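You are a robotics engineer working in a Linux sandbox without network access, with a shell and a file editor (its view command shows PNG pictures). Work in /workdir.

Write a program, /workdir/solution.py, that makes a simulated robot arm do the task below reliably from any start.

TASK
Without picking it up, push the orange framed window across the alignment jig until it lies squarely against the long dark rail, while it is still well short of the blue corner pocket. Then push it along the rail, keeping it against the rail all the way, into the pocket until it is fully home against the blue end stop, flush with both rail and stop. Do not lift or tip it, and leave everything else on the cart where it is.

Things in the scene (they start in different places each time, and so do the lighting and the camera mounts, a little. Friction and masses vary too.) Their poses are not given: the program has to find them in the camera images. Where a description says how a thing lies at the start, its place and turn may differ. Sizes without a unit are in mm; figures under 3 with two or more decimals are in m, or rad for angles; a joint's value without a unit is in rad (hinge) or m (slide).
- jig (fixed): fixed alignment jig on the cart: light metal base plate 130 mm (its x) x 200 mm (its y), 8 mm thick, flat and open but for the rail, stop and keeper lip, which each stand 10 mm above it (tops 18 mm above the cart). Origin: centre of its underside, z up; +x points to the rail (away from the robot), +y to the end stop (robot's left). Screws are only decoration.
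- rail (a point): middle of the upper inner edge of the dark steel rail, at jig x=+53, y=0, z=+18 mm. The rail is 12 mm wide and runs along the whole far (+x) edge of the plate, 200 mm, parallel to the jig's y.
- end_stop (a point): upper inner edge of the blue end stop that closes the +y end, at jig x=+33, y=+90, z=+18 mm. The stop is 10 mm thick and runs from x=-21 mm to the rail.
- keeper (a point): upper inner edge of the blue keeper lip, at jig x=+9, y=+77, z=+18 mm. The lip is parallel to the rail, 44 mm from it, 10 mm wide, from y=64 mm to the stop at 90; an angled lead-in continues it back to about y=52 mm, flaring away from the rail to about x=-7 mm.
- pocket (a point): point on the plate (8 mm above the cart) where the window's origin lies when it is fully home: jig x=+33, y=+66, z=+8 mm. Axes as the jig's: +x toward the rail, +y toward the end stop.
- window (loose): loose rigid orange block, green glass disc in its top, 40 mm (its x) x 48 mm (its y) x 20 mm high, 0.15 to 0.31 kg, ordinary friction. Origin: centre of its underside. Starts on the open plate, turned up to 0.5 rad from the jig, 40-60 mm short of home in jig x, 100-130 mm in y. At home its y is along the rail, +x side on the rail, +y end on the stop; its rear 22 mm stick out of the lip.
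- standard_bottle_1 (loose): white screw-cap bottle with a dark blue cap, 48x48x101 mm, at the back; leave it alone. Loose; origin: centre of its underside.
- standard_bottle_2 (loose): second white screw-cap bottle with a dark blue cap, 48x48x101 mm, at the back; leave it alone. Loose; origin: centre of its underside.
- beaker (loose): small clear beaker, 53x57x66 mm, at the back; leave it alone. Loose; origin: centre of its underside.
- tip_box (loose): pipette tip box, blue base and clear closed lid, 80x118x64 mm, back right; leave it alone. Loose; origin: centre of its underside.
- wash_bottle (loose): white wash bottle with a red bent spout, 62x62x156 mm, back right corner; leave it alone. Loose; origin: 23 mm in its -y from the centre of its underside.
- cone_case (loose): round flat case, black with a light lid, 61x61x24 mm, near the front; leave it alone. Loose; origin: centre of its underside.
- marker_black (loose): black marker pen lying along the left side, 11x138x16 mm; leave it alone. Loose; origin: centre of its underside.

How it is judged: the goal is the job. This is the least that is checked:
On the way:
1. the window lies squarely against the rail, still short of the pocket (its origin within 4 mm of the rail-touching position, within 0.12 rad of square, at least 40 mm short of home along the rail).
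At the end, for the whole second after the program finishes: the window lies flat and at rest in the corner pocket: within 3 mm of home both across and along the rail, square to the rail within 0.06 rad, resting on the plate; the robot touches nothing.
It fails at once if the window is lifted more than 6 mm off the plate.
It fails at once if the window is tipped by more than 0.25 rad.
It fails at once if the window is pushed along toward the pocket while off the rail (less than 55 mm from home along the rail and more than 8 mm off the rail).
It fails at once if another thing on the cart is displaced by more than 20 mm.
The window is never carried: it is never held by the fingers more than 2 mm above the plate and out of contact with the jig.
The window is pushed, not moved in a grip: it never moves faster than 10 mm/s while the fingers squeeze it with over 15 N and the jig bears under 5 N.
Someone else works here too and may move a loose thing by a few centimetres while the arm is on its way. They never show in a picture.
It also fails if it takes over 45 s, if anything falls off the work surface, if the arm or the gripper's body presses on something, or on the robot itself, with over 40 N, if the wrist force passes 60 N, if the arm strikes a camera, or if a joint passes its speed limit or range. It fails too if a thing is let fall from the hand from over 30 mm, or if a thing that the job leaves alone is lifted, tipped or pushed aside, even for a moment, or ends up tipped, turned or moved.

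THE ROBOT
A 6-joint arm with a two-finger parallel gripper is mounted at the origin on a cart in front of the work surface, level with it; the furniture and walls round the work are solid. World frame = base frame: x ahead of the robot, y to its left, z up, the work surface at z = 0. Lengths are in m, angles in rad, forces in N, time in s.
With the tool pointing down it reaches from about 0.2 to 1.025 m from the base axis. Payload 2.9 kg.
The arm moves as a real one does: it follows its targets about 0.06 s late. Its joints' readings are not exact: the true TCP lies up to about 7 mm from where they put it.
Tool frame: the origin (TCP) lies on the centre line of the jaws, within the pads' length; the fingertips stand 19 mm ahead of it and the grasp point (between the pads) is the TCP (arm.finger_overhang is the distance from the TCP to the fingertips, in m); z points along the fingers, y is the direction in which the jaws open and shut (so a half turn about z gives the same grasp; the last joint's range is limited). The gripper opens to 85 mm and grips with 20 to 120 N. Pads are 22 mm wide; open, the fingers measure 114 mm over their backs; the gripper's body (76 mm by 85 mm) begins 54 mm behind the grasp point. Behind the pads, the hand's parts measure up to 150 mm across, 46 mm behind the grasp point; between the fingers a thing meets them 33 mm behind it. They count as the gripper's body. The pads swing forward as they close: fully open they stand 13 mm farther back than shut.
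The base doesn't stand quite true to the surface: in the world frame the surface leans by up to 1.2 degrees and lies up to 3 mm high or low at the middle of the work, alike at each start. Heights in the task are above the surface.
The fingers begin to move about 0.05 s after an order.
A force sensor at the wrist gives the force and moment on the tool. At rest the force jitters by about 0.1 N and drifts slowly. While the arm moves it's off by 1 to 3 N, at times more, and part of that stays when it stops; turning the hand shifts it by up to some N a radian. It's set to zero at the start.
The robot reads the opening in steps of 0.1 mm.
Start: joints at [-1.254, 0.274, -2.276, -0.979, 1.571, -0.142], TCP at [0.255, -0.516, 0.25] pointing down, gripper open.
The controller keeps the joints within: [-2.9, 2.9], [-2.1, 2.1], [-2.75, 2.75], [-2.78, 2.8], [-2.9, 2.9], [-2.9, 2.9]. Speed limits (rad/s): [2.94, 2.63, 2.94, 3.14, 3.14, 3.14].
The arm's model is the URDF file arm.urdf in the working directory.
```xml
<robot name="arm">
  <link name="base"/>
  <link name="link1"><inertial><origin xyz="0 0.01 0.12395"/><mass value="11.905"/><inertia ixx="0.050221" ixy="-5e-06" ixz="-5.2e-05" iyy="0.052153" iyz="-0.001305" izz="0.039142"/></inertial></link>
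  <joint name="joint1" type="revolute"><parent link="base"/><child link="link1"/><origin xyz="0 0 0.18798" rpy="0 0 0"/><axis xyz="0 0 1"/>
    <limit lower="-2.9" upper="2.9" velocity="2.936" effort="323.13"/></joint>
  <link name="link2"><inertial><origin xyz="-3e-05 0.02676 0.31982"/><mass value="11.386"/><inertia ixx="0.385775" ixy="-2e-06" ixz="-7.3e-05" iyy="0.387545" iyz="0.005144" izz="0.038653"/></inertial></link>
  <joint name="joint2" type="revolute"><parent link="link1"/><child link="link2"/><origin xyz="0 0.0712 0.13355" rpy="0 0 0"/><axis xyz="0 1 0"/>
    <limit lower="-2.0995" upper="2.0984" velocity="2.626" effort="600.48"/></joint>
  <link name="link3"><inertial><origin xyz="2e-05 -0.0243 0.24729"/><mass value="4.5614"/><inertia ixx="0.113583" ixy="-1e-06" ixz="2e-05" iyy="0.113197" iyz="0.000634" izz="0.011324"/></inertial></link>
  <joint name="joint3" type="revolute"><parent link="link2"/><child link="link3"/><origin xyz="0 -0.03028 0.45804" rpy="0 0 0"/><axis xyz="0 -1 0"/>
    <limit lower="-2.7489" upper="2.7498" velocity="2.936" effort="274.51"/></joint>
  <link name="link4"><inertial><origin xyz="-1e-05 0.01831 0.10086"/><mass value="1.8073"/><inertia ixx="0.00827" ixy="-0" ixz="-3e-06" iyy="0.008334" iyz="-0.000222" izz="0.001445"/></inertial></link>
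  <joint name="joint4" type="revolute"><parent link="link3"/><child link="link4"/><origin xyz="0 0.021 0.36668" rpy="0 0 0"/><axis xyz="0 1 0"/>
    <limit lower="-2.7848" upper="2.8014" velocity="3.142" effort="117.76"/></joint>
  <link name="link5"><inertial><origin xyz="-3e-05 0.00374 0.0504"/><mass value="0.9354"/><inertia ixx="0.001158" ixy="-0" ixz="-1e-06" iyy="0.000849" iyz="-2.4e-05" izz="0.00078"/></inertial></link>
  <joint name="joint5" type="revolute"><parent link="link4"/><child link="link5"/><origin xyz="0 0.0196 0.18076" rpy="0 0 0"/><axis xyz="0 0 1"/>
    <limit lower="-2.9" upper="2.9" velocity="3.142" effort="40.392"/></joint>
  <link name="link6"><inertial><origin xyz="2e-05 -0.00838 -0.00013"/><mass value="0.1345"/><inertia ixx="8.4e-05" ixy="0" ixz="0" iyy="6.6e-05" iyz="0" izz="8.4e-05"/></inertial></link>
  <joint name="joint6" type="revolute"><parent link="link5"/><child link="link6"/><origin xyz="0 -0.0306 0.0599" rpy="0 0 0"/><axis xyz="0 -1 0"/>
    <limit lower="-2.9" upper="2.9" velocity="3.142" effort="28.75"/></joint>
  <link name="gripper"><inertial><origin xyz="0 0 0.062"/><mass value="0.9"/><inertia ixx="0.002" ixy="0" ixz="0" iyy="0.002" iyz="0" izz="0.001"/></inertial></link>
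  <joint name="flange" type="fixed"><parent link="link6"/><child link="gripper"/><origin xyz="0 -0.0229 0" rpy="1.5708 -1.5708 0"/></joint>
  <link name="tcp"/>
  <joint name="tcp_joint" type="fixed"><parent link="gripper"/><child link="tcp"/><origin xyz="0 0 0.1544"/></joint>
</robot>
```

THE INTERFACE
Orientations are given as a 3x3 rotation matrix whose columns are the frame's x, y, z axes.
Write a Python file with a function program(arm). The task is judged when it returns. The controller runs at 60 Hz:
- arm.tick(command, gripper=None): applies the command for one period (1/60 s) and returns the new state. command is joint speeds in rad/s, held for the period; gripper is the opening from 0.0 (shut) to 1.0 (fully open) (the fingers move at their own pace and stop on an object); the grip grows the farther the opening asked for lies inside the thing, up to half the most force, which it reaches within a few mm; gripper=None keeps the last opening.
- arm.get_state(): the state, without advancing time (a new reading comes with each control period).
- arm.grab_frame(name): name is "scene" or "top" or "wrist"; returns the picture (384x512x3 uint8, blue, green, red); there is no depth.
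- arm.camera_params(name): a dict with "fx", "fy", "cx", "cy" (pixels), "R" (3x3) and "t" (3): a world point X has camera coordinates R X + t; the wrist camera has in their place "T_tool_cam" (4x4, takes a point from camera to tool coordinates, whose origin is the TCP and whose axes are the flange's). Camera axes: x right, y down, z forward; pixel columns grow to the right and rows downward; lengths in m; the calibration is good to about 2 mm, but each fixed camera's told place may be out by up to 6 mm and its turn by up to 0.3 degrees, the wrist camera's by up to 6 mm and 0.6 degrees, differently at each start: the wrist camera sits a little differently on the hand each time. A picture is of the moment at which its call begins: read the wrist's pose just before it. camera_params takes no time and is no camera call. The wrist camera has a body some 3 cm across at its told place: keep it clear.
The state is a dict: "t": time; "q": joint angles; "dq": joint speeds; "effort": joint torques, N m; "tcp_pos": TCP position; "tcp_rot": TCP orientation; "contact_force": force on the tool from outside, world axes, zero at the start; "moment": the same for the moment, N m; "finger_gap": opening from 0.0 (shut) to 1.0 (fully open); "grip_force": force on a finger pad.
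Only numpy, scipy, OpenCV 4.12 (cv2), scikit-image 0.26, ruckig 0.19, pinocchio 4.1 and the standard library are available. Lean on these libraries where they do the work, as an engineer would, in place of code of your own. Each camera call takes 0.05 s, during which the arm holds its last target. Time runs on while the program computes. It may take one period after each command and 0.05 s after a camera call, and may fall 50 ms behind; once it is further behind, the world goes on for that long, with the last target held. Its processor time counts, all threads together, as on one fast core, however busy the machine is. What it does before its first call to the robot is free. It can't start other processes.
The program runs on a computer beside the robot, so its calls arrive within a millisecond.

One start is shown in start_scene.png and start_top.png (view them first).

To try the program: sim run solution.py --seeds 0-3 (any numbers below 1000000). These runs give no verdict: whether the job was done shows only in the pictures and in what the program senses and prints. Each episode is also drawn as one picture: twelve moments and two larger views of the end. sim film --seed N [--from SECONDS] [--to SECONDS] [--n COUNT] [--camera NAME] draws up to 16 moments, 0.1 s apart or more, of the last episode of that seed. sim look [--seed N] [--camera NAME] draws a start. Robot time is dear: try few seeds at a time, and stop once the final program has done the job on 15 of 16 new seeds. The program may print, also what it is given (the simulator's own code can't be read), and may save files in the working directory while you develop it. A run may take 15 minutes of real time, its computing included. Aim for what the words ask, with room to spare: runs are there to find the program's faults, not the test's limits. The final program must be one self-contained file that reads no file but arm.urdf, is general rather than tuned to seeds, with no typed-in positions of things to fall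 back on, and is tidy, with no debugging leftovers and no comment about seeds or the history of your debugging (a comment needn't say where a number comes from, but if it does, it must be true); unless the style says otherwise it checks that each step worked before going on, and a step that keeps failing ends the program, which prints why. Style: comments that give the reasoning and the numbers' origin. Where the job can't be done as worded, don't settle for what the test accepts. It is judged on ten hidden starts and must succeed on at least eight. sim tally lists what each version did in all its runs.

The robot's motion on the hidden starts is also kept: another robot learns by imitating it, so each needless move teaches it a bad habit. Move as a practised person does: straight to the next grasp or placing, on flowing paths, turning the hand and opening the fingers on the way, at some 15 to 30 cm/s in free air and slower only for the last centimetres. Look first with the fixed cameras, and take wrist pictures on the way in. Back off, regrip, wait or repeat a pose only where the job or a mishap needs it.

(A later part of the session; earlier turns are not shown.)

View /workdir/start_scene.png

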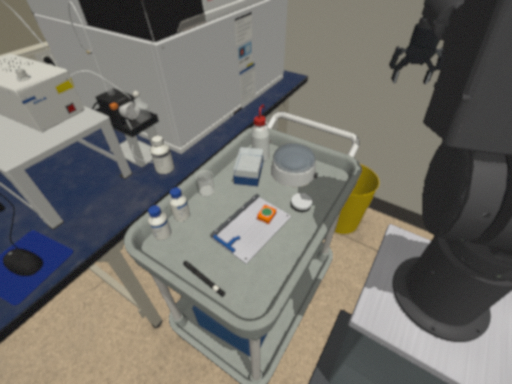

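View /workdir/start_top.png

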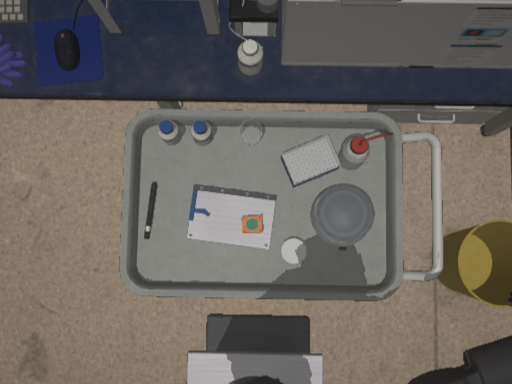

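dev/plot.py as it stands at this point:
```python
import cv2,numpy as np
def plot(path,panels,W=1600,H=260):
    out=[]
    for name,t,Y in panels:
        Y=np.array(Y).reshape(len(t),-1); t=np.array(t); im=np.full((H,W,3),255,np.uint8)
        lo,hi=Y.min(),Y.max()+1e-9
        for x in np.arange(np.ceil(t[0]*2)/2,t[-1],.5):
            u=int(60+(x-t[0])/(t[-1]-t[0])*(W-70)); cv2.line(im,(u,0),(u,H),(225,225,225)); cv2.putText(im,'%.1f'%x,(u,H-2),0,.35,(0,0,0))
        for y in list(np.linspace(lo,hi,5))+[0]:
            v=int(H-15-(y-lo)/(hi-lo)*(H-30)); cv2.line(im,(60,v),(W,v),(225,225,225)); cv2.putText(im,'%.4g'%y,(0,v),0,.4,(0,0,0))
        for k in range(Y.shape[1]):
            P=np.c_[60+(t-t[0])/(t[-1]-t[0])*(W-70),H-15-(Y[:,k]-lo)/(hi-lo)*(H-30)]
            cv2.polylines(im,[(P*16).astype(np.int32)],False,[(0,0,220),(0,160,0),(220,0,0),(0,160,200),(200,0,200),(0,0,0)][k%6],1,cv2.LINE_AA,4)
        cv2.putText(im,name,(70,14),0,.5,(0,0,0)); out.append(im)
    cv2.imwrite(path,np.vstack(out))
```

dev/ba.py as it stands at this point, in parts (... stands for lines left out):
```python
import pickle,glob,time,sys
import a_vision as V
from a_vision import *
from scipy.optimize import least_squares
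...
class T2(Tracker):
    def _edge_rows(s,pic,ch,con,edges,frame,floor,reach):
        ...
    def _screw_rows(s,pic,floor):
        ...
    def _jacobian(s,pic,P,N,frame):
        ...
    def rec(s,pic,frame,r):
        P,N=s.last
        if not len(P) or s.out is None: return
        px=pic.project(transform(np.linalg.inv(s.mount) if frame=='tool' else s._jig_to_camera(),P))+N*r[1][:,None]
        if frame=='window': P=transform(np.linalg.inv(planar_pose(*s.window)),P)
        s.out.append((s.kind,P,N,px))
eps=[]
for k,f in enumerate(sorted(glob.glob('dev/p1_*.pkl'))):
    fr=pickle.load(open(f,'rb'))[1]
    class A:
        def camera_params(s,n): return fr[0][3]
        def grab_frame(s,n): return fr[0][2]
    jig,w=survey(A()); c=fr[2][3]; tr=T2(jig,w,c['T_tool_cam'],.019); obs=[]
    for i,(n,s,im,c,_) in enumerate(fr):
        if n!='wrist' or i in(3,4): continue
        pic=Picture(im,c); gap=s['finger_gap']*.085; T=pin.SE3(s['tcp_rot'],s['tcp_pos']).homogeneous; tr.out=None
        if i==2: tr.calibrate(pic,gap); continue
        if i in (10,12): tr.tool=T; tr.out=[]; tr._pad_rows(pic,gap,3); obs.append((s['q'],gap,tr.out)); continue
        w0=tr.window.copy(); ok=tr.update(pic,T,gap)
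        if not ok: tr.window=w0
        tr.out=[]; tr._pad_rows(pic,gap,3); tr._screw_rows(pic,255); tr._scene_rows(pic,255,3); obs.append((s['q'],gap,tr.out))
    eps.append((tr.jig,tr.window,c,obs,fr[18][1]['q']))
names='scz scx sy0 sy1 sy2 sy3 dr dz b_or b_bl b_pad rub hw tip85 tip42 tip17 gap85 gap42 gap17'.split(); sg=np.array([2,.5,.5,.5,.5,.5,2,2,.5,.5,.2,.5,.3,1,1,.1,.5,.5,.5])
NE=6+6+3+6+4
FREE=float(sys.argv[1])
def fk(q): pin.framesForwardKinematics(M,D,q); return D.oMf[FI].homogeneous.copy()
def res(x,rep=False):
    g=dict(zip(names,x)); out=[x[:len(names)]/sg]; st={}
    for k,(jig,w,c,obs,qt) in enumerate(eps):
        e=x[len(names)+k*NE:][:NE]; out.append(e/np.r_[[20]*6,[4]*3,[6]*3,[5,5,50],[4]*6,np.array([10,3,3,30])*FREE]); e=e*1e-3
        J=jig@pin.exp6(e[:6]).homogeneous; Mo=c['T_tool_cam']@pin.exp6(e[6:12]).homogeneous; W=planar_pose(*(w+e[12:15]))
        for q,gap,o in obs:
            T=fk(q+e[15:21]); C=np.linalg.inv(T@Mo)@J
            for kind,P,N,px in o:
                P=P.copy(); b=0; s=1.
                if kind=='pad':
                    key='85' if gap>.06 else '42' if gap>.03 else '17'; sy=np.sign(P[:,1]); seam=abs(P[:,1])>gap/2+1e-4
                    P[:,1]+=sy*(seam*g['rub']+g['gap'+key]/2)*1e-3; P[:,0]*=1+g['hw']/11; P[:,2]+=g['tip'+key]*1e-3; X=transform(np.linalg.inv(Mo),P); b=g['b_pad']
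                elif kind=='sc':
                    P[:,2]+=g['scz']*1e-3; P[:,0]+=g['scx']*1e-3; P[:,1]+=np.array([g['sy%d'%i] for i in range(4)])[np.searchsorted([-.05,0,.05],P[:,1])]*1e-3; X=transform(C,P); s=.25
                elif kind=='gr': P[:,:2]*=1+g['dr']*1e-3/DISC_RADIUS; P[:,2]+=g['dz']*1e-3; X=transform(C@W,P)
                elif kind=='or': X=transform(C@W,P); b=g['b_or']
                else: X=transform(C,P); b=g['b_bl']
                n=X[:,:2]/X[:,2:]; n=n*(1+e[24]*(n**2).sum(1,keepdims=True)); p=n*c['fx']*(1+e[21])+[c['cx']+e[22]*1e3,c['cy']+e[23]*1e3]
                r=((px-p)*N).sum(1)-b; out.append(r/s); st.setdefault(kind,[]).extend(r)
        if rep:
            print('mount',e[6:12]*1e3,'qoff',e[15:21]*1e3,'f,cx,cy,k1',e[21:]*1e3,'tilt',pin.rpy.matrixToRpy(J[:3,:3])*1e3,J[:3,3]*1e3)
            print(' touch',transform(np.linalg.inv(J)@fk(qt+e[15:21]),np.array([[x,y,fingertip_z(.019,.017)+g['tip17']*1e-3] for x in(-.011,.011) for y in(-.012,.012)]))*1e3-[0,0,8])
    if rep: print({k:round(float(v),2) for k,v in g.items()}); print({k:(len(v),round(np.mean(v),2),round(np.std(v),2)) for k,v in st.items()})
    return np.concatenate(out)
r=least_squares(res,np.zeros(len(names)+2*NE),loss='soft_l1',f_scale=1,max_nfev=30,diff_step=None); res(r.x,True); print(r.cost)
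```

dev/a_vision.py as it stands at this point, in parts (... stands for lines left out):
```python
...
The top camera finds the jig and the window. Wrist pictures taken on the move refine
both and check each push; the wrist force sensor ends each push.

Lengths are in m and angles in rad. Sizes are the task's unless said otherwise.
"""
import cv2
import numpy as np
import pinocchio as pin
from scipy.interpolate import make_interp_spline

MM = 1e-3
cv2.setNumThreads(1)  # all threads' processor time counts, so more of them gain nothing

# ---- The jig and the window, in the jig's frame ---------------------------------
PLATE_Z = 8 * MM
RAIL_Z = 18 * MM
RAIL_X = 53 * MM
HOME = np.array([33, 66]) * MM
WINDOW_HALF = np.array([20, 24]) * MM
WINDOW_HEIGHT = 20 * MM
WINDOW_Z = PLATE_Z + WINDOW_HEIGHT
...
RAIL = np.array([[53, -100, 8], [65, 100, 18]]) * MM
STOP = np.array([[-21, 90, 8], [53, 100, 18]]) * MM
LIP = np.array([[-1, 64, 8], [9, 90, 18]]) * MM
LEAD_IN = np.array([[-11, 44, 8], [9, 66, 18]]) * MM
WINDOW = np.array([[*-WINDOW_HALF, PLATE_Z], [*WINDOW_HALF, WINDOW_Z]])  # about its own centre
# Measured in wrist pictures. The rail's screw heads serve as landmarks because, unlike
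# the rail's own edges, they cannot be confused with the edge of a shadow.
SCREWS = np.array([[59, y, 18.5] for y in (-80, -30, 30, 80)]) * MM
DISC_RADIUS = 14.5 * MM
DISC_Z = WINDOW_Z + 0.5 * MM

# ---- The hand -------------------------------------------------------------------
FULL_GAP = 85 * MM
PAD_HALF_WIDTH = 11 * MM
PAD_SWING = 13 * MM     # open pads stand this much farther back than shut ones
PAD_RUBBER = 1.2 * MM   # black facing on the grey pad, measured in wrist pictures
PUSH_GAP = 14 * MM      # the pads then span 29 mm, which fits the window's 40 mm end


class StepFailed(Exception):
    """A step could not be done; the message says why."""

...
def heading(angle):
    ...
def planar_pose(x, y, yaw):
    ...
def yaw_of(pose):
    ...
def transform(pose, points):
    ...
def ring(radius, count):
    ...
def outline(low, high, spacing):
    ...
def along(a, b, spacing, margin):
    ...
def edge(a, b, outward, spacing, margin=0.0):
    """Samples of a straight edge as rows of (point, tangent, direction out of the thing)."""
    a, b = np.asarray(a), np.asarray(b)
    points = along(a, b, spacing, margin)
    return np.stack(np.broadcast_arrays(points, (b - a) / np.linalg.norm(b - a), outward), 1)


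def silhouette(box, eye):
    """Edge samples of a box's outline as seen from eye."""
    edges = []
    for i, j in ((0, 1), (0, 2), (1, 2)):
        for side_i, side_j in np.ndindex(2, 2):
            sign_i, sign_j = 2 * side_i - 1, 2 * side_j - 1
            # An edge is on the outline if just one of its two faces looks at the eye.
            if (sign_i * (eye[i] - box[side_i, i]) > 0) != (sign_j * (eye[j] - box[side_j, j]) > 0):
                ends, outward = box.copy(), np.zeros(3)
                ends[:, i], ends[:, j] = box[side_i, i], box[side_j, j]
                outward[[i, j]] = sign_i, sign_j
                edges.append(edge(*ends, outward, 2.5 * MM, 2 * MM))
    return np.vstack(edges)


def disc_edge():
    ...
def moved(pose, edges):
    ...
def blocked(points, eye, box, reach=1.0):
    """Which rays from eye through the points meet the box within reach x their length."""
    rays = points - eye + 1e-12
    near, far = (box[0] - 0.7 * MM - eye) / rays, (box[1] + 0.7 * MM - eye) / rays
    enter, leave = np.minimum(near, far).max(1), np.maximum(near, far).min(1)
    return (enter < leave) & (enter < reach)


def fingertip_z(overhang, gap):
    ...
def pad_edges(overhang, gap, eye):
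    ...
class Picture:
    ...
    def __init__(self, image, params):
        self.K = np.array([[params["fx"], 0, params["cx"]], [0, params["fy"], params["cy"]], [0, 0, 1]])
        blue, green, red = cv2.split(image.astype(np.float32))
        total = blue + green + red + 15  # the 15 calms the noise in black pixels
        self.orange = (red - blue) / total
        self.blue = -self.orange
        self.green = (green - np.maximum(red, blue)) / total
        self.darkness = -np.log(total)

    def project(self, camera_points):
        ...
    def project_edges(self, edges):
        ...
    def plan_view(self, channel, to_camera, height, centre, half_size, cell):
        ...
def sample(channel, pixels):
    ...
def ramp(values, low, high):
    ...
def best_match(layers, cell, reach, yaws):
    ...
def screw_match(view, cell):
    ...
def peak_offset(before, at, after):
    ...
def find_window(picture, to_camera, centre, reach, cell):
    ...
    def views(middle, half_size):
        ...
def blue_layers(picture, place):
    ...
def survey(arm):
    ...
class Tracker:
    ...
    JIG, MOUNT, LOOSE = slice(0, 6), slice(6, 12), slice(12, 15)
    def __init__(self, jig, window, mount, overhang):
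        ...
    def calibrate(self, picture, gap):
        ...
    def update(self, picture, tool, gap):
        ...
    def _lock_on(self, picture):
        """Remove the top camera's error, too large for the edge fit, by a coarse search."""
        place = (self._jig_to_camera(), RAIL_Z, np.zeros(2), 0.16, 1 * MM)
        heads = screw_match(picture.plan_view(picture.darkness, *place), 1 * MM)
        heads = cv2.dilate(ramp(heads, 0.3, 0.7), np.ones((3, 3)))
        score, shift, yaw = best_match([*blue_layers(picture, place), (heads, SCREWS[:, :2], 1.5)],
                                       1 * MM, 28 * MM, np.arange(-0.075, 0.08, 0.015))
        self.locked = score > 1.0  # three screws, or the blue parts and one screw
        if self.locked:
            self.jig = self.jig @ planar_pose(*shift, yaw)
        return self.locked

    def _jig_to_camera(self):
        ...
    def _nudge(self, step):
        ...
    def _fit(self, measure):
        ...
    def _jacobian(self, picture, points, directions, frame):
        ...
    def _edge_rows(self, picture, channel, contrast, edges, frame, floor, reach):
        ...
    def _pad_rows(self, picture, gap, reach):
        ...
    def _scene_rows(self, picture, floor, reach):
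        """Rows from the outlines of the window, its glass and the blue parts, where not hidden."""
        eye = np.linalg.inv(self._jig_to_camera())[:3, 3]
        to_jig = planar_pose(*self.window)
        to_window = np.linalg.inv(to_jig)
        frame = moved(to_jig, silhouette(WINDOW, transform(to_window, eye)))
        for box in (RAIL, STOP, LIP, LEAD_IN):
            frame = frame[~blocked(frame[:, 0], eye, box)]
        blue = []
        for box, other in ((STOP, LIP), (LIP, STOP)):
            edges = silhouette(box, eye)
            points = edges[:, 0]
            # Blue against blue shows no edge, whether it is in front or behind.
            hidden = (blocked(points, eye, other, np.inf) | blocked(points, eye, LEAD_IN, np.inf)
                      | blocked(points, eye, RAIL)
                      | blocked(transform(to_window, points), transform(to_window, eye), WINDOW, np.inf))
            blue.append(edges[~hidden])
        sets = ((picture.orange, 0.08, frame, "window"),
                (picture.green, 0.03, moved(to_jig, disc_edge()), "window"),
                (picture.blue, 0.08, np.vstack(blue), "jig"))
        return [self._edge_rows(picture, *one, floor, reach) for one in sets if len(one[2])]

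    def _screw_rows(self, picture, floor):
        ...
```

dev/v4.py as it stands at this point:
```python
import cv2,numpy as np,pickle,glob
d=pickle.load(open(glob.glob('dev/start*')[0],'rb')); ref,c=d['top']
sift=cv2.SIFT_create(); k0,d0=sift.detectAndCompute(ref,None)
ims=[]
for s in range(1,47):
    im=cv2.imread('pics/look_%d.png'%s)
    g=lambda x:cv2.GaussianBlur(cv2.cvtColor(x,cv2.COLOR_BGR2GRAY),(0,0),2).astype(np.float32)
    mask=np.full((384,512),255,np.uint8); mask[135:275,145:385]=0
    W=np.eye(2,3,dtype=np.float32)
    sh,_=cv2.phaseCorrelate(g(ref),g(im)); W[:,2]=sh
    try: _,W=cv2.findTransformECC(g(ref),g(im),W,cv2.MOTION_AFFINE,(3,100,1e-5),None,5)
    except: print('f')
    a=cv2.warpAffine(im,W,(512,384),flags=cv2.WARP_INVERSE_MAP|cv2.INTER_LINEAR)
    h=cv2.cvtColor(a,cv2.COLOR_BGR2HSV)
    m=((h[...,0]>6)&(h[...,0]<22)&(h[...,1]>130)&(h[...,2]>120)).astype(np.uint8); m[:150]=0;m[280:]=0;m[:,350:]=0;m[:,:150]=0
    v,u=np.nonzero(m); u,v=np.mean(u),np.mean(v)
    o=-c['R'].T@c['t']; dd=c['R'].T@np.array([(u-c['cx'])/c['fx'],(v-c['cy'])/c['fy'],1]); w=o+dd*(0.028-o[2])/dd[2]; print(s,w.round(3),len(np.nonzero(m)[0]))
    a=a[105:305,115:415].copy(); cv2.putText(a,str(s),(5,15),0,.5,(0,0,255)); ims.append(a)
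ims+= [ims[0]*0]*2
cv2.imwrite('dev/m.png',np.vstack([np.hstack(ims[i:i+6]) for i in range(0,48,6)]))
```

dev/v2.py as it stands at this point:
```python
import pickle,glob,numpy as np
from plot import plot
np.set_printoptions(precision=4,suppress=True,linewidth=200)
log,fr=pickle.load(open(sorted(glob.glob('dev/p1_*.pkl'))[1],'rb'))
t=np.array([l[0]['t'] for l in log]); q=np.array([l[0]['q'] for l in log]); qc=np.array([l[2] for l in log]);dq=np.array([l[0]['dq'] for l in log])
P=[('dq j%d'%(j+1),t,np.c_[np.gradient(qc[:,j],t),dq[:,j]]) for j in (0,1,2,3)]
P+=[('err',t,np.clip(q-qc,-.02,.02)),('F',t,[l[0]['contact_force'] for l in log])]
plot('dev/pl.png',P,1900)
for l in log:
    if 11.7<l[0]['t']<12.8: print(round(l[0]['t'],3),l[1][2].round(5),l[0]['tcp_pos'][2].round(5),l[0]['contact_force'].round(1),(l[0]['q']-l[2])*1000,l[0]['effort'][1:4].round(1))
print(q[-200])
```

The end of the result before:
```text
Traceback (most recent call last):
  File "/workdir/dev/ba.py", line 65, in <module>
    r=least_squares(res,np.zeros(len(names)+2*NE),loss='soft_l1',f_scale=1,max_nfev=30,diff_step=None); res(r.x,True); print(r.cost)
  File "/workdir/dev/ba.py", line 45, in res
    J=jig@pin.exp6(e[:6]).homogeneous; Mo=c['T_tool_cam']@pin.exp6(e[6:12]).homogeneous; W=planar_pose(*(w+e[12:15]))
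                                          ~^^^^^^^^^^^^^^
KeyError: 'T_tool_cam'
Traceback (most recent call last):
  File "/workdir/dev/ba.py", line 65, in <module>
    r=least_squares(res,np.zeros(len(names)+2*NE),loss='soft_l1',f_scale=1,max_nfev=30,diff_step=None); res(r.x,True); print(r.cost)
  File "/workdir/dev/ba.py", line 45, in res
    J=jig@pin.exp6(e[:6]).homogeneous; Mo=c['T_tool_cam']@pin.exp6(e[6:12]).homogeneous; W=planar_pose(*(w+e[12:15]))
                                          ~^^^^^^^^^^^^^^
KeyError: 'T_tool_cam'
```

```bash
cd /workdir; sed -i "s/eps.append((tr.jig,tr.window,c,/eps.append((tr.jig,tr.window,fr[2][3],/" dev/ba.py; python3 dev/ba.py 0.001; python3 dev/ba.py 1
```

```text
mount [ 4.3  -3.26  0.47  0.99  1.04  0.33] qoff [-0.25  0.12  0.63 -0.37 -0.42  0.2 ] f,cx,cy,k1 [ 0.   -0.    0.03  0.  ] tilt [  4.38  -6.65 206.35] [437.77  89.32  -3.61]
 touch [[ 37.99  17.28   8.29]
 [ 33.06  -6.21   8.32]
 [ 59.39  12.79  10.7 ]
 [ 54.47 -10.7   10.73]]
mount [-1.54 -4.36  1.26  1.05  0.58  0.72] qoff [-0.54  0.65  0.43 -0.06 -0.96  0.27] f,cx,cy,k1 [ 0.   -0.   -0.01  0.  ] tilt [ -16.41   -1.84 -297.58] [511.02 101.06  -4.59]
 touch [[-45.49  20.89   1.81]
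 [-38.48  -2.06   1.44]
 [-24.45  27.32   1.93]
 [-17.44   4.37   1.56]]
{'scz': 0.31, 'scx': 0.41, 'sy0': -0.3, 'sy1': -0.41, 'sy2': -0.56, 'sy3': 0.01, 'dr': 0.34, 'dz': 0.15, 'b_or': -0.66, 'b_bl': -0.68, 'b_pad': -0.43, 'rub': 0.34, 'hw': 0.11, 'tip85': -0.89, 'tip42': -0.05, 'tip17': -0.14, 'gap85': 0.31, 'gap42': 0.23, 'gap17': 0.19}
{'pad': (1475, np.float64(0.01), np.float64(0.31)), 'sc': (122, np.float64(0.19), np.float64(1.07)), 'or': (1188, np.float64(-0.02), np.float64(0.81)), 'gr': (436, np.float64(0.41), np.float64(1.34)), 'bl': (528, np.float64(-0.43), np.float64(1.43))}
1344.2467794715662
mount [ 4.37 -2.45  0.42  4.35  1.92  3.66] qoff [ 0.06 -2.84  2.54 -3.04 -2.14 -2.85] f,cx,cy,k1 [ 2.38  0.13  0.42 -7.13] tilt [ -7.09  -2.8  205.62] [440.55  87.75  -0.32]
 touch [[37.8  18.57  7.41]
 [32.96 -4.94  7.19]
 [59.19 14.15 10.02]
 [54.36 -9.36  9.79]]
mount [-2.75 -3.37  0.09  4.99  3.06  3.96] qoff [-0.13 -3.34  2.22 -3.12 -0.2  -5.62] f,cx,cy,k1 [ 7.4  -2.86  0.63  0.6 ] tilt [  -7.73  -11.39 -294.42] [514.06 100.73  -1.16]
 touch [[-45.81  21.9    1.34]
 [-38.72  -1.03   1.06]
 [-24.79  28.4    1.4 ]
 [-17.7    5.47   1.12]]
{'scz': -0.12, 'scx': 0.63, 'sy0': 0.2, 'sy1': 0.06, 'sy2': 0.02, 'sy3': -0.05, 'dr': 0.23, 'dz': 0.43, 'b_or': -0.82, 'b_bl': -1.14, 'b_pad': -0.13, 'rub': 0.3, 'hw': -0.11, 'tip85': -0.96, 'tip42': 0.53, 'tip17': 0.0, 'gap85': 0.3, 'gap42': 0.21, 'gap17': 0.07}
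{'pad': (1475, np.float64(-0.0), np.float64(0.2)), 'sc': (122, np.float64(0.0), np.float64(0.11)), 'or': (1188, np.float64(-0.0), np.float64(0.31)), 'gr': (436, np.float64(0.46), np.float64(1.1)), 'bl': (528, np.float64(-0.01), np.float64(0.34))}
335.6990932798674
```

```bash
cd /workdir; python3 - <<'E'
s=open('dev/a_vision.py').read()
s=s.replace("self.green = (green - np.maximum(red, blue)) / total","self.green = np.maximum(green - np.maximum(red, blue), 0) / total")
open('dev/a_vision.py','w').write(s)
s=open('dev/ba.py').read()
s=s.replace("gap17'.split(); sg=np.array([2,.5,.5,.5,.5,.5,2,2,.5,.5,.2,.5,.3,1,1,.1,.5,.5,.5])","gap17 m_or m_bl'.split(); sg=np.array([2,.5,.5,.5,.5,.5,2,2,.5,.5,.2,.5,.1,1,1,.1,.5,.5,.5,.5,.5])")
s=s.replace("b=g['b_or']","b=g['b_or']+g['m_or']*.396/X[:,2]").replace("b=g['b_bl']","b=g['b_bl']+g['m_bl']*.396/X[:,2]").replace("max_nfev=30","max_nfev=60,x_scale='jac'")
open('dev/ba.py','w').write(s)
E
python3 dev/ba.py 0.01; python3 dev/ba.py 1
```

```text
mount [ 4.36 -2.48  0.39  5.3   1.94  4.22] qoff [ 0.04 -2.12  4.33 -1.   -2.66 -3.66] f,cx,cy,k1 [-0.   -0.    0.   -0.01] tilt [ -8.1    1.73 206.05] [440.77  87.67  -1.02]
 touch [[37.81 18.49  7.55]
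 [32.98 -5.02  7.3 ]
 [59.19 14.07 10.23]
 [54.36 -9.44  9.97]]
mount [-2.59 -3.85  0.96  3.13  9.12  4.73] qoff [-0.13 -2.65  2.26 -4.73 -1.22 -4.67] f,cx,cy,k1 [ 0.   -0.    0.    0.01] tilt [ -12.7    -3.28 -294.33] [514.11 100.42  -0.56]
 touch [[-45.78  22.     0.51]
 [-38.72  -0.93   0.2 ]
 [-24.75  28.47   0.8 ]
 [-17.69   5.54   0.49]]
{'scz': 0.11, 'scx': 0.64, 'sy0': 0.03, 'sy1': -0.05, 'sy2': -0.08, 'sy3': -0.12, 'dr': -0.09, 'dz': 0.26, 'b_or': -0.08, 'b_bl': -0.51, 'b_pad': -0.28, 'rub': 0.35, 'hw': -0.04, 'tip85': -0.85, 'tip42': 0.54, 'tip17': 0.0, 'gap85': 0.28, 'gap42': 0.21, 'gap17': 0.07, 'm_or': -0.44, 'm_bl': -0.46}
{'pad': (1475, np.float64(-0.01), np.float64(0.19)), 'sc': (122, np.float64(-0.01), np.float64(0.08)), 'or': (1189, np.float64(0.0), np.float64(0.28)), 'gr': (555, np.float64(-0.02), np.float64(0.2)), 'bl': (526, np.float64(0.0), np.float64(0.28))}
113.0740676148274
mount [ 4.25 -2.38  1.01  1.55 -0.65  3.91] qoff [ 0.05 -3.51  3.85 -0.54 -2.34 -3.64] f,cx,cy,k1 [-2.93 -1.32  1.82  1.1 ] tilt [ -4.75   2.16 205.77] [440.85  87.81  -0.43]
 touch [[37.79 18.49  7.43]
 [32.97 -5.02  7.25]
 [59.17 14.08 10.15]
 [54.35 -9.43  9.96]]
mount [-2.58 -3.74  0.88  3.01  5.8   4.51] qoff [-0.11 -1.94  2.69 -3.66 -1.47 -4.57] f,cx,cy,k1 [ 1.03 -1.3   0.38  2.35] tilt [ -12.1    -1.58 -294.9 ] [513.84 100.42  -1.26]
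 touch [[-45.73  21.94   0.56]
 [-38.66  -0.99   0.28]
 [-24.71  28.42   0.84]
 [-17.64   5.49   0.57]]
{'scz': 0.07, 'scx': 0.63, 'sy0': 0.04, 'sy1': -0.05, 'sy2': -0.08, 'sy3': -0.11, 'dr': -0.09, 'dz': 0.3, 'b_or': -0.04, 'b_bl': -0.51, 'b_pad': -0.23, 'rub': 0.32, 'hw': -0.06, 'tip85': -0.91, 'tip42': 0.52, 'tip17': 0.0, 'gap85': 0.3, 'gap42': 0.24, 'gap17': 0.09, 'm_or': -0.45, 'm_bl': -0.45}
{'pad': (1475, np.float64(-0.01), np.float64(0.19)), 'sc': (122, np.float64(0.0), np.float64(0.08)), 'or': (1189, np.float64(0.0), np.float64(0.27)), 'gr': (555, np.float64(-0.02), np.float64(0.21)), 'bl': (526, np.float64(0.0), np.float64(0.28))}
109.64550096717018
```

```bash
cd /workdir; python3 - <<'E'
s=open('dev/a_vision.py').read()
def rep(a,b):
    global s
    assert a in s,a
    s=s.replace(a,b)
rep("from scipy.interpolate import make_interp_spline\n","")
rep("[[59, y, 18.5]","[[59.6, y, 18.6]")
rep("DISC_RADIUS = 14.5 * MM\nDISC_Z = WINDOW_Z + 0.5 * MM","DISC_RADIUS = 14.4 * MM\nDISC_Z = WINDOW_Z + 0.8 * MM\nWINDOW_INSET, BLUE_INSET = 0.35 * MM, 0.6 * MM  # outlines look this much smaller than the boxes")
rep("PAD_SWING = 13 * MM     # open pads stand this much farther back than shut ones\nPAD_RUBBER = 1.2 * MM   # black facing on the grey pad, measured in wrist pictures",
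    "PAD_SWING = 13.7 * MM   # how much farther back open pads stand, fitted to wrist pictures\nPAD_RUBBER = 1.45 * MM  # black facing on the grey pad, fitted likewise")
rep("def silhouette(box, eye):","def silhouette(box, eye, inset=0.0):")
rep("edges.append(edge(*ends, outward,","edges.append(edge(*(ends - inset * outward), outward,")
rep("silhouette(WINDOW, transform(to_window, eye))","silhouette(WINDOW, transform(to_window, eye), WINDOW_INSET)")
rep("edges = silhouette(box, eye)\n","edges = silhouette(box, eye, BLUE_INSET)\n")
rep("self.locked = score > 1.0  # three screws, or the blue parts and one screw","self.locked = score > 0.65  # two screws give 0.75, the blue parts up to 1")
rep("(box[0] - 0.7 * MM - eye) / rays, (box[1] + 0.7 * MM - eye)","(box[0] - 1 * MM - eye) / rays, (box[1] + 1 * MM - eye)")
open('dev/a_vision.py','w').write(s)
E
cat > dev/b_motion.py <<'E'


# =================================================================================
# Moving the hand
# =================================================================================
# A hand pose is (x, y, z, yaw, lean). The point is midway between the fingertips' front
# corners, yaw is the way it pushes, and lean tips the wrist forward over that point.
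Z, YAW, LEAN = 2, 3, 4
UP = np.eye(5)[Z]

PERIOD = 1 / 60
SERVO_LAG = 0.06
JOINT_LOW = np.array([-2.9, -2.1, -2.75, -2.78, -2.9, -2.9])
JOINT_HIGH = np.array([2.9, 2.1, 2.75, 2.8, 2.9, 2.9])
JOINT_SPEED = 0.85 * np.array([2.94, 2.63, 2.94, 3.14, 3.14, 3.14])
# Left alone, a reversing joint sticks for about 0.01 rad, 3 to 4 mm at the fingertips.
# Feedback on the readings cuts that down. The gains come from a servo model fitted to
# logged moves, in which the light wrist joints ring at the gains the big joints take.
POSITION_GAIN = np.array([3.0, 4.0, 4.0, 1.0, 1.0, 0.5])
SPEED_GAIN = np.array([0.06, 0.1, 0.1, 0.0, 0.0, 0.0])
BUMP_FORCE = 20.0  # N: far above the sensor's error on the move, a third of the wrist's limit


class Bumped(Exception):
    """The hand met something unforeseen and has stopped."""


def progress(x, ease):
    """Share of a stroke done at time share x: cosine ramps, each of share ease, round a cruise."""
    x = min(max(x, 0.0), 1.0)
    if x > 0.5:
        return 1 - progress(1 - x, ease)
    covered = x - ease / 2 if x > ease else (x - ease / np.pi * np.sin(np.pi * x / ease)) / 2
    return covered / (1 - ease)


class Hand:
    """Follows a sum of smooth strokes. Strokes may overlap in time, so moves flow into one
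    another and a correction can be added to a move that is under way."""

    def __init__(self, arm):
        self.arm = arm
        self.model = pin.buildModelFromUrdf("arm.urdf")
        self.data = self.model.createData()
        self.tcp = self.model.getFrameId("tcp")
        self.tip = np.array([PAD_HALF_WIDTH, 0, fingertip_z(arm.finger_overhang, PUSH_GAP)])
        self.state = arm.get_state()
        self.target = self.state["q"].copy()  # the controller's target: the sum of the speeds sent
        self.force_offset = np.zeros(3)
        self.clock = 0.0
        self.halt()

    def halt(self):
        """Drop all strokes and hold where the hand really is."""
        rotation = self.state["tcp_rot"]
        self.origin = np.r_[self.state["tcp_pos"] + rotation @ self.tip,
                            yaw_of(rotation), -np.arcsin(rotation[2, 0])]
        self.strokes = []

    def stroke(self, change, duration, delay=0.0, ease=0.5):
        """Add a stroke: a change of pose, or a curve giving that change for shares 0 to 1.
        Returns the time at which it ends."""
        curve = change if callable(change) else lambda share: share * change
        self.strokes.append((curve, self.clock + delay, duration, ease))
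        return self.clock + delay + duration

    def pose(self, time):
        """The planned pose at a time; at infinity, where all strokes end."""
        return self.origin + sum(curve(progress((time - start) / duration, ease))
                                 for curve, start, duration, ease in self.strokes)

    def joints(self, pose, q):
        """Inverse kinematics by Newton's method from the nearby joint angles q."""
        rotation = pin.rpy.rpyToMatrix(np.pi, pose[LEAN], pose[YAW])
        position = pose[:3] - rotation @ self.tip
        for _ in range(3):
            jac = pin.computeFrameJacobian(self.model, self.data, q, self.tcp, pin.LOCAL_WORLD_ALIGNED)
            now = pin.updateFramePlacement(self.model, self.data, self.tcp)
            q = q + np.linalg.solve(jac, np.r_[position - now.translation, pin.log3(rotation @ now.rotation.T)])
        return q

    def step(self, lead=0.0):
        """Run one control period. Returns the force that has newly arisen on the hand."""
        q, dq = self.state["q"], self.state["dq"]
        due = self.joints(self.pose(self.clock), q)
        speed = (self.joints(self.pose(self.clock + PERIOD / 4), due) - due) / (PERIOD / 4)
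        # Aiming ahead by the servo's lag makes the arm run on time.
        target = self.joints(self.pose(self.clock + PERIOD + SERVO_LAG + lead), due)
        target += POSITION_GAIN * np.clip(due - q, -0.006, 0.006) + SPEED_GAIN * (speed - dq)
        command = (np.clip(target, JOINT_LOW + 0.01, JOINT_HIGH - 0.01) - self.target) / PERIOD
        command = np.clip(command, -JOINT_SPEED, JOINT_SPEED)
        self.state = self.arm.tick(command, PUSH_GAP / FULL_GAP)
        self.target += command * PERIOD
        self.clock += PERIOD
        # The sensor's zero wanders by several N as the hand moves and turns, but slowly,
        # whereas contact builds up within a tenth of a second.
        force = self.state["contact_force"] - self.force_offset
        self.force_offset += force * PERIOD / 0.3
        return force

    def run(self, until):
        """Follow the strokes in free air up to a time."""
        while self.clock < until:
            if np.linalg.norm(self.step()) > BUMP_FORCE:
                self.halt()
                raise Bumped

    def photograph(self):
        """A wrist picture, with the tool's pose and the fingers' gap at that moment."""
        # The target stands still for the call's three periods. Placed where it should be
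        # halfway through them, it lets the arm coast on instead of stuttering.
        self.step(lead=1.5 * PERIOD)
        state = self.arm.get_state()
        image = self.arm.grab_frame("wrist")
        self.clock += 3 * PERIOD
        self.state = self.arm.get_state()
        tool = pin.SE3(state["tcp_rot"], state["tcp_pos"]).homogeneous
        return Picture(image, self.arm.camera_params("wrist")), tool, state["finger_gap"] * FULL_GAP


# =================================================================================
# The job
# =================================================================================
TRAVEL_SPEED = 0.3
PUSH_SPEED = 0.08
CREEP_SPEED = 6 * MM    # contact is stiff: faster than this, the force overshoots
CREEP_FROM = 2 * MM     # short of the expected contact; the pictures are good to about 1 mm
CREEP_PAST = 5 * MM     # give up this far beyond it
SEATED_FORCE = 4.0      # N: well above the 1 to 2 N that slide the window
STANDOFF = 9 * MM       # from the window while the fingers come down or go round it
HOVER = 34 * MM         # fingertips above the plate, clear of the 20 mm window
# Along the rail the hand is turned slightly toward it, so the outer finger leads and turns
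# the window's nose onto the rail; it also edges toward the rail, so that the pads' friction
# holds the tail there. It is set a little outward to keep the inner finger off the rail.
RAIL_TOE_IN = 0.02
RAIL_DRIFT = 2 * MM
RAIL_OFFSET = 4 * MM
ATTEMPTS = 3


def tip_height(window):
    """Fingertips above the plate: low, so that the push cannot tip the window, but above
    the 10 mm lead-in where the fingers could meet that."""
    return 6 * MM if window[1] < 15 * MM else 13 * MM


def direction(pose):
    """The change of pose per metre pushed."""
    return np.r_[heading(pose[YAW]), 0, 0, 0]


class Job:
    def __init__(self, arm):
        self.hand = Hand(arm)
        for _ in range(ATTEMPTS):
            found = survey(arm)
            if found:
                break
        else:
            raise StepFailed("the top camera does not show the window on the jig")
        params = arm.camera_params("wrist")
        self.tracker = Tracker(*found, params["T_tool_cam"], arm.finger_overhang)
        self.tracker.calibrate(Picture(arm.grab_frame("wrist"), params), self.hand.state["finger_gap"] * FULL_GAP)

    def run(self):
        """Do the job. A step that goes wrong is taken up again from above the window."""
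        self.travel_in()
        for _ in range(ATTEMPTS):
            try:
                trouble = self.attempt()
            except Bumped:
                trouble = "the hand met something unforeseen"
            self.rise()
            if self.look() and self.is_home():
                return
            trouble = trouble or "the window is not flush in the pocket"
            print(f"Not done yet: {trouble}.")
        raise StepFailed(trouble)

    def attempt(self):
        """One pass through the pushes still needed. Returns what went wrong, if anything."""
        on_rail = self.is_on_rail()
        if not self.come_down(self.rear_start if on_rail else self.side_start):
            return "the window is not seen to stay in front of the fingers"
        if not on_rail:
            felt = self.push_to_rail()
            if not (self.look() and self.is_on_rail()):
                return "the window is not square on the rail" if felt else "the rail was not felt"
            self.swing_round()
        if not self.push_home():
            return "the push along the rail did not reach the end stop"
        return None

    # ---- Seeing -----------------------------------------------------------------
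    def look(self):
        return self.tracker.update(*self.hand.photograph())

    def is_on_rail(self):
        """Within half of what the task allows at the end (3 mm, 0.06 rad)."""
        x, _, yaw = self.tracker.window
        return abs(x - HOME[0]) < 1.5 * MM and abs(yaw) < 0.03

    def is_home(self):
        return self.is_on_rail() and abs(self.tracker.window[1] - HOME[1]) < 1.5 * MM

    # ---- Poses ------------------------------------------------------------------
    def in_world(self, point, height, yaw, lean=0.0):
        """The hand pose for a point on the jig, a height above its plate and a yaw on it."""
        jig = self.tracker.jig
        return np.r_[transform(jig, np.r_[point, PLATE_Z + height]), yaw_of(jig) + yaw, lean]

    def behind(self, centre, distance, height, yaw, lean=0.0):
        """The pose at which the fingers touch a face that far behind centre. A leaning hand
        touches the face's top edge, so its tips stay back a little."""
        distance = distance + (WINDOW_HEIGHT - height) * np.tan(lean)
        return self.in_world(centre - distance * heading(yaw), height, yaw, lean)

    def side_start(self):
        """Where the push across begins: facing the middle of the window's long side."""
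        window = self.tracker.window
        place = (window[:2], WINDOW_HALF[0] + STANDOFF, tip_height(window), window[2])
        # By the URDF, an upright hand nearer than about 0.45 m to the base folds the elbow
        # to its limit on the way down. Leaning the hand keeps the wrist farther out.
        radius = np.linalg.norm(self.behind(*place)[:2])
        return self.behind(*place, lean=np.clip(5 * (0.46 - radius), 0, 0.5))

    def rear_start(self):
        """Where the push along the rail begins: facing the window's rear end."""
        window = self.tracker.window
        return self.behind(window[:2] - [RAIL_OFFSET, 0], WINDOW_HALF[1] + STANDOFF,
                           tip_height(window), np.pi / 2 - RAIL_TOE_IN)

    def above(self, pose):
        return pose + (HOVER - tip_height(self.tracker.window)) * UP

    # ---- Steps ------------------------------------------------------------------
    def aim_at(self, goal):
        """Bend the strokes under way so that they end at goal. Returns the size of the
        change (at the fingers' edges) and the time at which it is made."""
        change = goal - self.hand.pose(np.inf)
        size = np.linalg.norm(change[:3]) + 20 * MM * np.abs(change[YAW:]).sum()
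        return size, self.hand.stroke(change, 0.35 + size / 0.12 + 0.4 * np.abs(change[YAW:]).max())

    def travel_in(self):
        """Swing round the base to above the window, turning and narrowing the fingers on
        the way. The descent starts late, to stay high over the things on the cart."""
        hand = self.hand
        start, goal = hand.pose(np.inf), self.above(self.side_start())
        radii = np.hypot([start[0], goal[0]], [start[1], goal[1]])
        bearings = np.arctan2([start[1], goal[1]], [start[0], goal[0]])

        def swing(share):
            # Drawing in late keeps the rail in the wrist camera's sight.
            radius = np.interp(share ** 2, [0, 1], radii)
            point = radius * heading(np.interp(share, [0, 1], bearings))
            return np.r_[point - start[:2], 0, share * (goal[YAW] - start[YAW]), 0]

        ease = 0.35
        duration = radii.mean() * abs(bearings[1] - bearings[0]) / (1 - ease) / TRAVEL_SPEED
        arrival = hand.stroke(swing, duration, ease=ease)
        hand.stroke((goal[Z] - start[Z]) * UP, 1.5, delay=duration - 1.3, ease=0.45)
        hand.stroke(goal[LEAN] * np.eye(5)[LEAN], 1.1, delay=duration - 1.1)
        for before in (0.75, 0.45):
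            hand.run(arrival - before)
            if self.look():
                self.aim_at(self.above(self.side_start()))
        hand.run(arrival - 0.2)

    def come_down(self, start_pose):
        """Lower the fingers to start_pose() once a picture confirms that they are above it.
        True if the window is still there when they are down."""
        hand = self.hand
        for _ in range(2 * ATTEMPTS):
            if self.look():
                size, done = self.aim_at(self.above(start_pose()))
                if size < STANDOFF / 2:
                    break
            else:
                # From higher up and over the plate's middle, everything is in sight.
                _, done = self.aim_at(self.in_world([-20 * MM, 0], 0.12, 0.0, self.side_start()[LEAN]))
            hand.run(done - 0.15)
        else:
            return False
        # Earlier corrections must be over by the time the fingers pass the window's top.
        hand.run(hand.clock)
        down = hand.stroke(start_pose() - hand.pose(np.inf), 0.7)
        hand.run(down - 0.25)
        if not self.look() or np.linalg.norm((start_pose() - hand.pose(np.inf))[:3]) > STANDOFF / 2:
            return False
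        self.aim_at(start_pose())
        return True

    def push_to_rail(self):
        """Push the window onto the rail along an arc that squares it up. True if the rail was felt."""
        x, y, yaw = self.tracker.window
        height, lean = tip_height(self.tracker.window), self.hand.pose(np.inf)[LEAN]
        # The window runs along its own heading, which eases to zero 6 mm before the rail.
        # Two fingers 29 mm apart can turn it on a radius of about 50 mm; the task's
        # worst start (0.5 rad, 40 mm to go) asks for 70 mm.
        xs = np.linspace(x - STANDOFF * np.cos(yaw), HOME[0], 200)
        yaws = yaw * (1 - ramp(xs, x, max(HOME[0] - 6 * MM, (x + HOME[0]) / 2, x + 0.1 * MM)))
        ys = y - STANDOFF * np.sin(yaw) + np.r_[0, np.cumsum(np.tan(yaws[1:]) * np.diff(xs))]
        # The arc must not carry it off the rail's open end, nor toward the pocket.
        ys += ramp(xs, x, max(HOME[0], x + 0.1 * MM)) * (np.clip(ys[-1], min(y, -70 * MM), max(y, 0)) - ys[-1])

        def pose_at(centre_x):
            centre = np.array([centre_x, np.interp(centre_x, xs, ys)])
            return self.behind(centre, WINDOW_HALF[0], height, np.interp(centre_x, xs, yaws), lean)

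        return self.push(pose_at, xs[0], xs[-1], [0.55], lambda: True)

    def swing_round(self):
        """Back off and go round the window's rear corner, facing the window all the way."""
        hand, window = self.hand, self.tracker.window.copy()
        start, goal = hand.pose(np.inf), self.rear_start()
        back = -STANDOFF * direction(start)

        def orbit(share):
            # The fingers' front stays STANDOFF outside the window's corner at every yaw.
            yaw = share * (np.pi / 2 - RAIL_TOE_IN)
            return self.behind(window[:2], WINDOW_HALF @ heading(yaw) + STANDOFF, tip_height(window),
                               yaw, start[LEAN] * (1 - share))

        first = orbit(0)
        rest = goal - (start + back) - (orbit(1) - first)
        hand.stroke(back, 0.4)
        done = hand.stroke(self.frozen(lambda share: orbit(share) + share * rest), 1.25, delay=0.1, ease=0.4)
        hand.run(done - 0.2)

    def push_home(self):
        """Push the window along the rail to the end stop. True if the stop was felt."""
        x, y, _ = self.tracker.window
        height, inward = tip_height(self.tracker.window), 0.0

        def pose_at(centre_y):
            drift = RAIL_DRIFT * ramp(centre_y, y, max(HOME[1], y + 10 * MM)) + inward
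            return self.behind(np.array([x - RAIL_OFFSET + drift, centre_y]), WINDOW_HALF[1], height,
                               np.pi / 2 - RAIL_TOE_IN)

        def keep_on_rail():
            # A small gap is closed by edging in further; a big one needs a push from the side.
            nonlocal inward
            gap = HOME[0] - self.tracker.window[0]
            inward = min(inward + max(gap - 0.5 * MM, 0), 2 * MM)
            return gap < 4 * MM

        return self.push(pose_at, y - STANDOFF, HOME[1], [0.4, 0.7], keep_on_rail)

    def push(self, pose_at, begin, contact, picture_shares, may_go_on):
        """Follow pose_at(coordinate) from begin toward contact, creep the last millimetres
        and stop on feeling resistance. True if it was felt.

        Pictures at the given shares of the way correct the aim; may_go_on() judges each.
        """
        hand, ease = self.hand, 0.4
        blend = 0.25  # the creep starts this long before the push ends, so the hand never stops
        end = contact - CREEP_FROM - CREEP_SPEED * blend / 2
        duration = 0.5 + abs(end - begin) / PUSH_SPEED
        started = hand.clock
        hand.stroke(self.frozen(lambda share: pose_at(begin + share * (end - begin))), duration, ease=ease)
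        forward, creep = direction(pose_at(contact)), contact + CREEP_PAST - end
        creep_time = creep / CREEP_SPEED + blend
        give_up = hand.stroke(creep * forward, creep_time, delay=duration - blend, ease=blend / creep_time)
        pictures = [started + share * duration for share in picture_shares]
        felt = False
        while not felt and hand.clock < give_up:
            if pictures and hand.clock > pictures[0]:
                pictures.pop(0)
                if self.look():
                    if not may_go_on():
                        break
                    self.aim_at(pose_at(end) + creep * forward)
            force = hand.step()
            # The sensor is noisier at speed, so only the creep uses the fine threshold.
            limit = SEATED_FORCE if hand.clock > started + duration - blend else BUMP_FORCE / 2
            felt = -force @ forward[:3] > limit
            if not felt and np.linalg.norm(force) > BUMP_FORCE:
                hand.halt()
                raise Bumped
        hand.halt()
        return felt

    def rise(self):
        """Back away from the window, so as not to drag it, and lift the fingers clear."""
        hand = self.hand
        pose = hand.pose(np.inf)
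        clear = self.in_world(self.tracker.window[:2], 55 * MM, 0.0)[Z]
        hand.stroke(-STANDOFF * direction(pose), 0.45)
        done = hand.stroke(max(clear - pose[Z], 0) * UP, 0.6, delay=0.2)
        while hand.clock < done:
            hand.step()

    @staticmethod
    def frozen(poses):
        """A stroke's curve through poses(share), fixed now so later pictures cannot jolt it."""
        shares = np.linspace(0, 1, 25)
        table = np.array([poses(share) for share in shares])
        return CubicSpline(shares, table - table[0])


def program(arm):
    try:
        Job(arm).run()
    except (StepFailed, Bumped) as why:
        print(f"Stopped: {why}.")
    else:
        print("The window is home, flush with the rail and the end stop.")
E
sed -i 's/^import pinocchio as pin$/import pinocchio as pin\nfrom scipy.interpolate import CubicSpline/' dev/a_vision.py
cat dev/a_vision.py dev/b_motion.py > solution.py
cat > dev/t_kin.py <<'E'
import sys; sys.path.insert(0,'.')
import solution as S, numpy as np, pickle, glob, pinocchio as pin
from solution import *
np.set_printoptions(precision=3,suppress=True,linewidth=200)
cam=pickle.load(open(glob.glob('dev/start*')[0],'rb'))['wrist'][1]; K=np.array([[cam['fx'],0,cam['cx']],[0,cam['fy'],cam['cy']],[0,0,1]])
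class Arm:
    finger_overhang=.019
    def __init__(s): s.M=pin.buildModelFromUrdf('arm.urdf'); s.D=s.M.createData(); s.q=np.array([-1.254,.274,-2.276,-.979,1.571,-.142])
    def get_state(s):
        pin.framesForwardKinematics(s.M,s.D,s.q); T=s.D.oMf[s.M.getFrameId('tcp')]
        return dict(q=s.q,dq=0*s.q,tcp_pos=T.translation.copy(),tcp_rot=T.rotation.copy(),contact_force=np.zeros(3))
class H(Hand):
    def step(s,lead=0):
        s.clock+=PERIOD; p=s.pose(s.clock); s.arm.q=s.joints(p,s.arm.q); s.state=s.arm.get_state(); s.log.append(np.r_[s.clock,p,s.arm.q])
        j=s.job; l=transform(np.linalg.inv(j.tracker.jig),p[:3]); f=np.zeros(3)
        if j.phase==1 and l[0]>.013-.014*np.tan(p[4]): f=-10*direction(p)[:3]; j.tracker.window=np.array([.033,l[1],0]); j.phase=2
        elif j.phase==2 and l[1]>.042: f=-10*direction(p)[:3]; j.tracker.window=np.array([.033,.066,0]); j.phase=3
        return f
class Tr: pass
class J(Job):
    def __init__(s,jig,w):
        s.hand=H(Arm()); s.hand.log=[]; s.hand.job=s; s.tracker=Tr(); s.tracker.jig=jig; s.tracker.window=w; s.vis=[]; s.phase=0
    def push_to_rail(s): s.phase=1; return super().push_to_rail()
    def look(s):
        s.hand.step(); st=s.hand.state; T=np.linalg.inv(pin.SE3(st['tcp_rot'],st['tcp_pos']).homogeneous@cam['T_tool_cam'])@s.tracker.jig
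        def v(P): p=transform(T,np.array(P))@K.T; p=p[:,:2]/p[:,2:]; return int(((p>12)&(p<[500,250])).all(1).sum())
        w=s.tracker.window
        s.vis.append((v(SCREWS),v([[-.02,.095,.018],[.015,.095,.018],[.05,.095,.018],[.004,.07,.018]]),v(np.c_[w[:2]+ring(.018,8),np.full(8,.028)])))
        for _ in range(3): s.hand.step()
        return True
rng=np.random.default_rng(0); R=[];V=[]
for i in range(200):
    jig=planar_pose(rng.uniform(.44,.55),rng.uniform(0,.12),rng.uniform(-.3,.3)); w=np.array([rng.uniform(-.027,-.007),rng.uniform(-.064,-.034),rng.uniform(-.5,.5)])
    if i%2: w[:2]+=.03*heading(rng.uniform(0,7))
    j=J(jig,w.copy()); j.run(); L=np.array(j.hand.log); v=np.linalg.norm(np.diff(L[:,1:4],axis=0),axis=1)*60
    near=np.hypot(L[:,1]-.475,L[:,2]+.195)<.068+.03
    k=L[:,8].argmin()
    R.append([*transform(jig,np.r_[w[:2],0])[:2],w[2]+yaw_of(jig),L[:,8].min(),L[k,0],L[k,3],L[:,5].max(),abs(np.diff(L[:,6:],axis=0)).max()*60,v.max(),L[near,3].min() if near.any() else 1,L[-1,0],abs(L[:,11]).max()]); V.append(j.vis)
    if i==0: L0=L
R=np.array(R); print('wx wy yaw q3min t z lean dq v zves T q6'); print(R[np.argsort(R[:,3])[:12]]); print(R.min(0));print(R.max(0))
V=np.array(V); print('lockable',[((V[:,k,0]>=2)|(V[:,k,1]>=3)).mean() for k in range(V.shape[1])],'any',((V[:,:3,0]>=2)|(V[:,:3,1]>=3)).any(1).mean()); print('screws',(V[...,0]>0).mean(0),'window min',V[...,2].min(0),V[...,2].mean(0))
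from plot import plot
plot('dev/pl.png',[('v',L0[1:,0],np.c_[np.diff(L0[:,1:4],axis=0)*60,np.linalg.norm(np.diff(L0[:,1:4],axis=0),axis=1)*60]),('z',L0[:,0],L0[:,3]),('dq',L0[1:,0],np.diff(L0[:,6:],axis=0)*60)],1400,300)
E
python3 dev/t_kin.py
```

View /workdir/dev/pl.png

```text
wx wy yaw q3min t z lean dq v zves T q6
[[ 0.453  0.012  0.609 -2.703  2.617  0.07   0.156  2.267  0.346  0.195  9.75   2.002]
 [ 0.403  0.057 -0.053 -2.701  2.467  0.161  0.408  2.342  0.362  0.23  10.117  1.437]
 [ 0.46   0.024 -0.548 -2.701  2.9    0.073  0.113  2.25   0.34   0.226 10.15   1.566]
 [ 0.463  0.055 -0.478 -2.7    3.067  0.077  0.089  2.257  0.338  0.231  9.933  1.552]
 [ 0.456  0.02   0.517 -2.699  2.667  0.073  0.146  2.264  0.343  0.205  9.633  1.918]
 [ 0.447 -0.056  0.392 -2.699  2.3    0.058  0.174  2.27   0.381  0.13   9.017  1.947]
 [ 0.462 -0.035  0.549 -2.699  2.417  0.064  0.099  2.254  0.363  0.148  8.983  1.935]
 [ 0.464 -0.021 -0.594 -2.699  2.667  0.069  0.098  2.268  0.34   0.197  9.383  1.631]
 [ 0.416  0.081 -0.044 -2.698  2.7    0.153  0.32   2.311  0.354  0.231  9.617  1.449]
 [ 0.468  0.008 -0.503 -2.698  2.817  0.072  0.085  2.256  0.338  0.218  9.483  1.715]
 [ 0.439  0.026  0.539 -2.698  2.6    0.081  0.23   2.287  0.349  0.209  9.283  1.846]
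 [ 0.449  0.039 -0.384 -2.697  2.9    0.079  0.173  2.264  0.344  0.229  9.867  1.782]]
[ 0.395 -0.071 -0.595 -2.703  2.167  0.014  0.     2.208  0.309  0.014  8.633  1.417]
[ 0.569  0.084  0.769 -2.46   5.6    0.161  0.46   3.613  0.392  0.232 10.15   2.129]
lockable [np.float64(0.83), np.float64(0.335), np.float64(0.22), np.float64(0.135), np.float64(0.93), np.float64(1.0), np.float64(0.715), np.float64(1.0), np.float64(1.0)] any 0.83
screws [0.88  0.505 0.33  0.26  0.985 1.    1.    1.    1.   ] window min [8 8 8 8 0 7 0 0 8] [8.    8.    8.    8.    2.94  7.    2.145 0.    8.   ]
```

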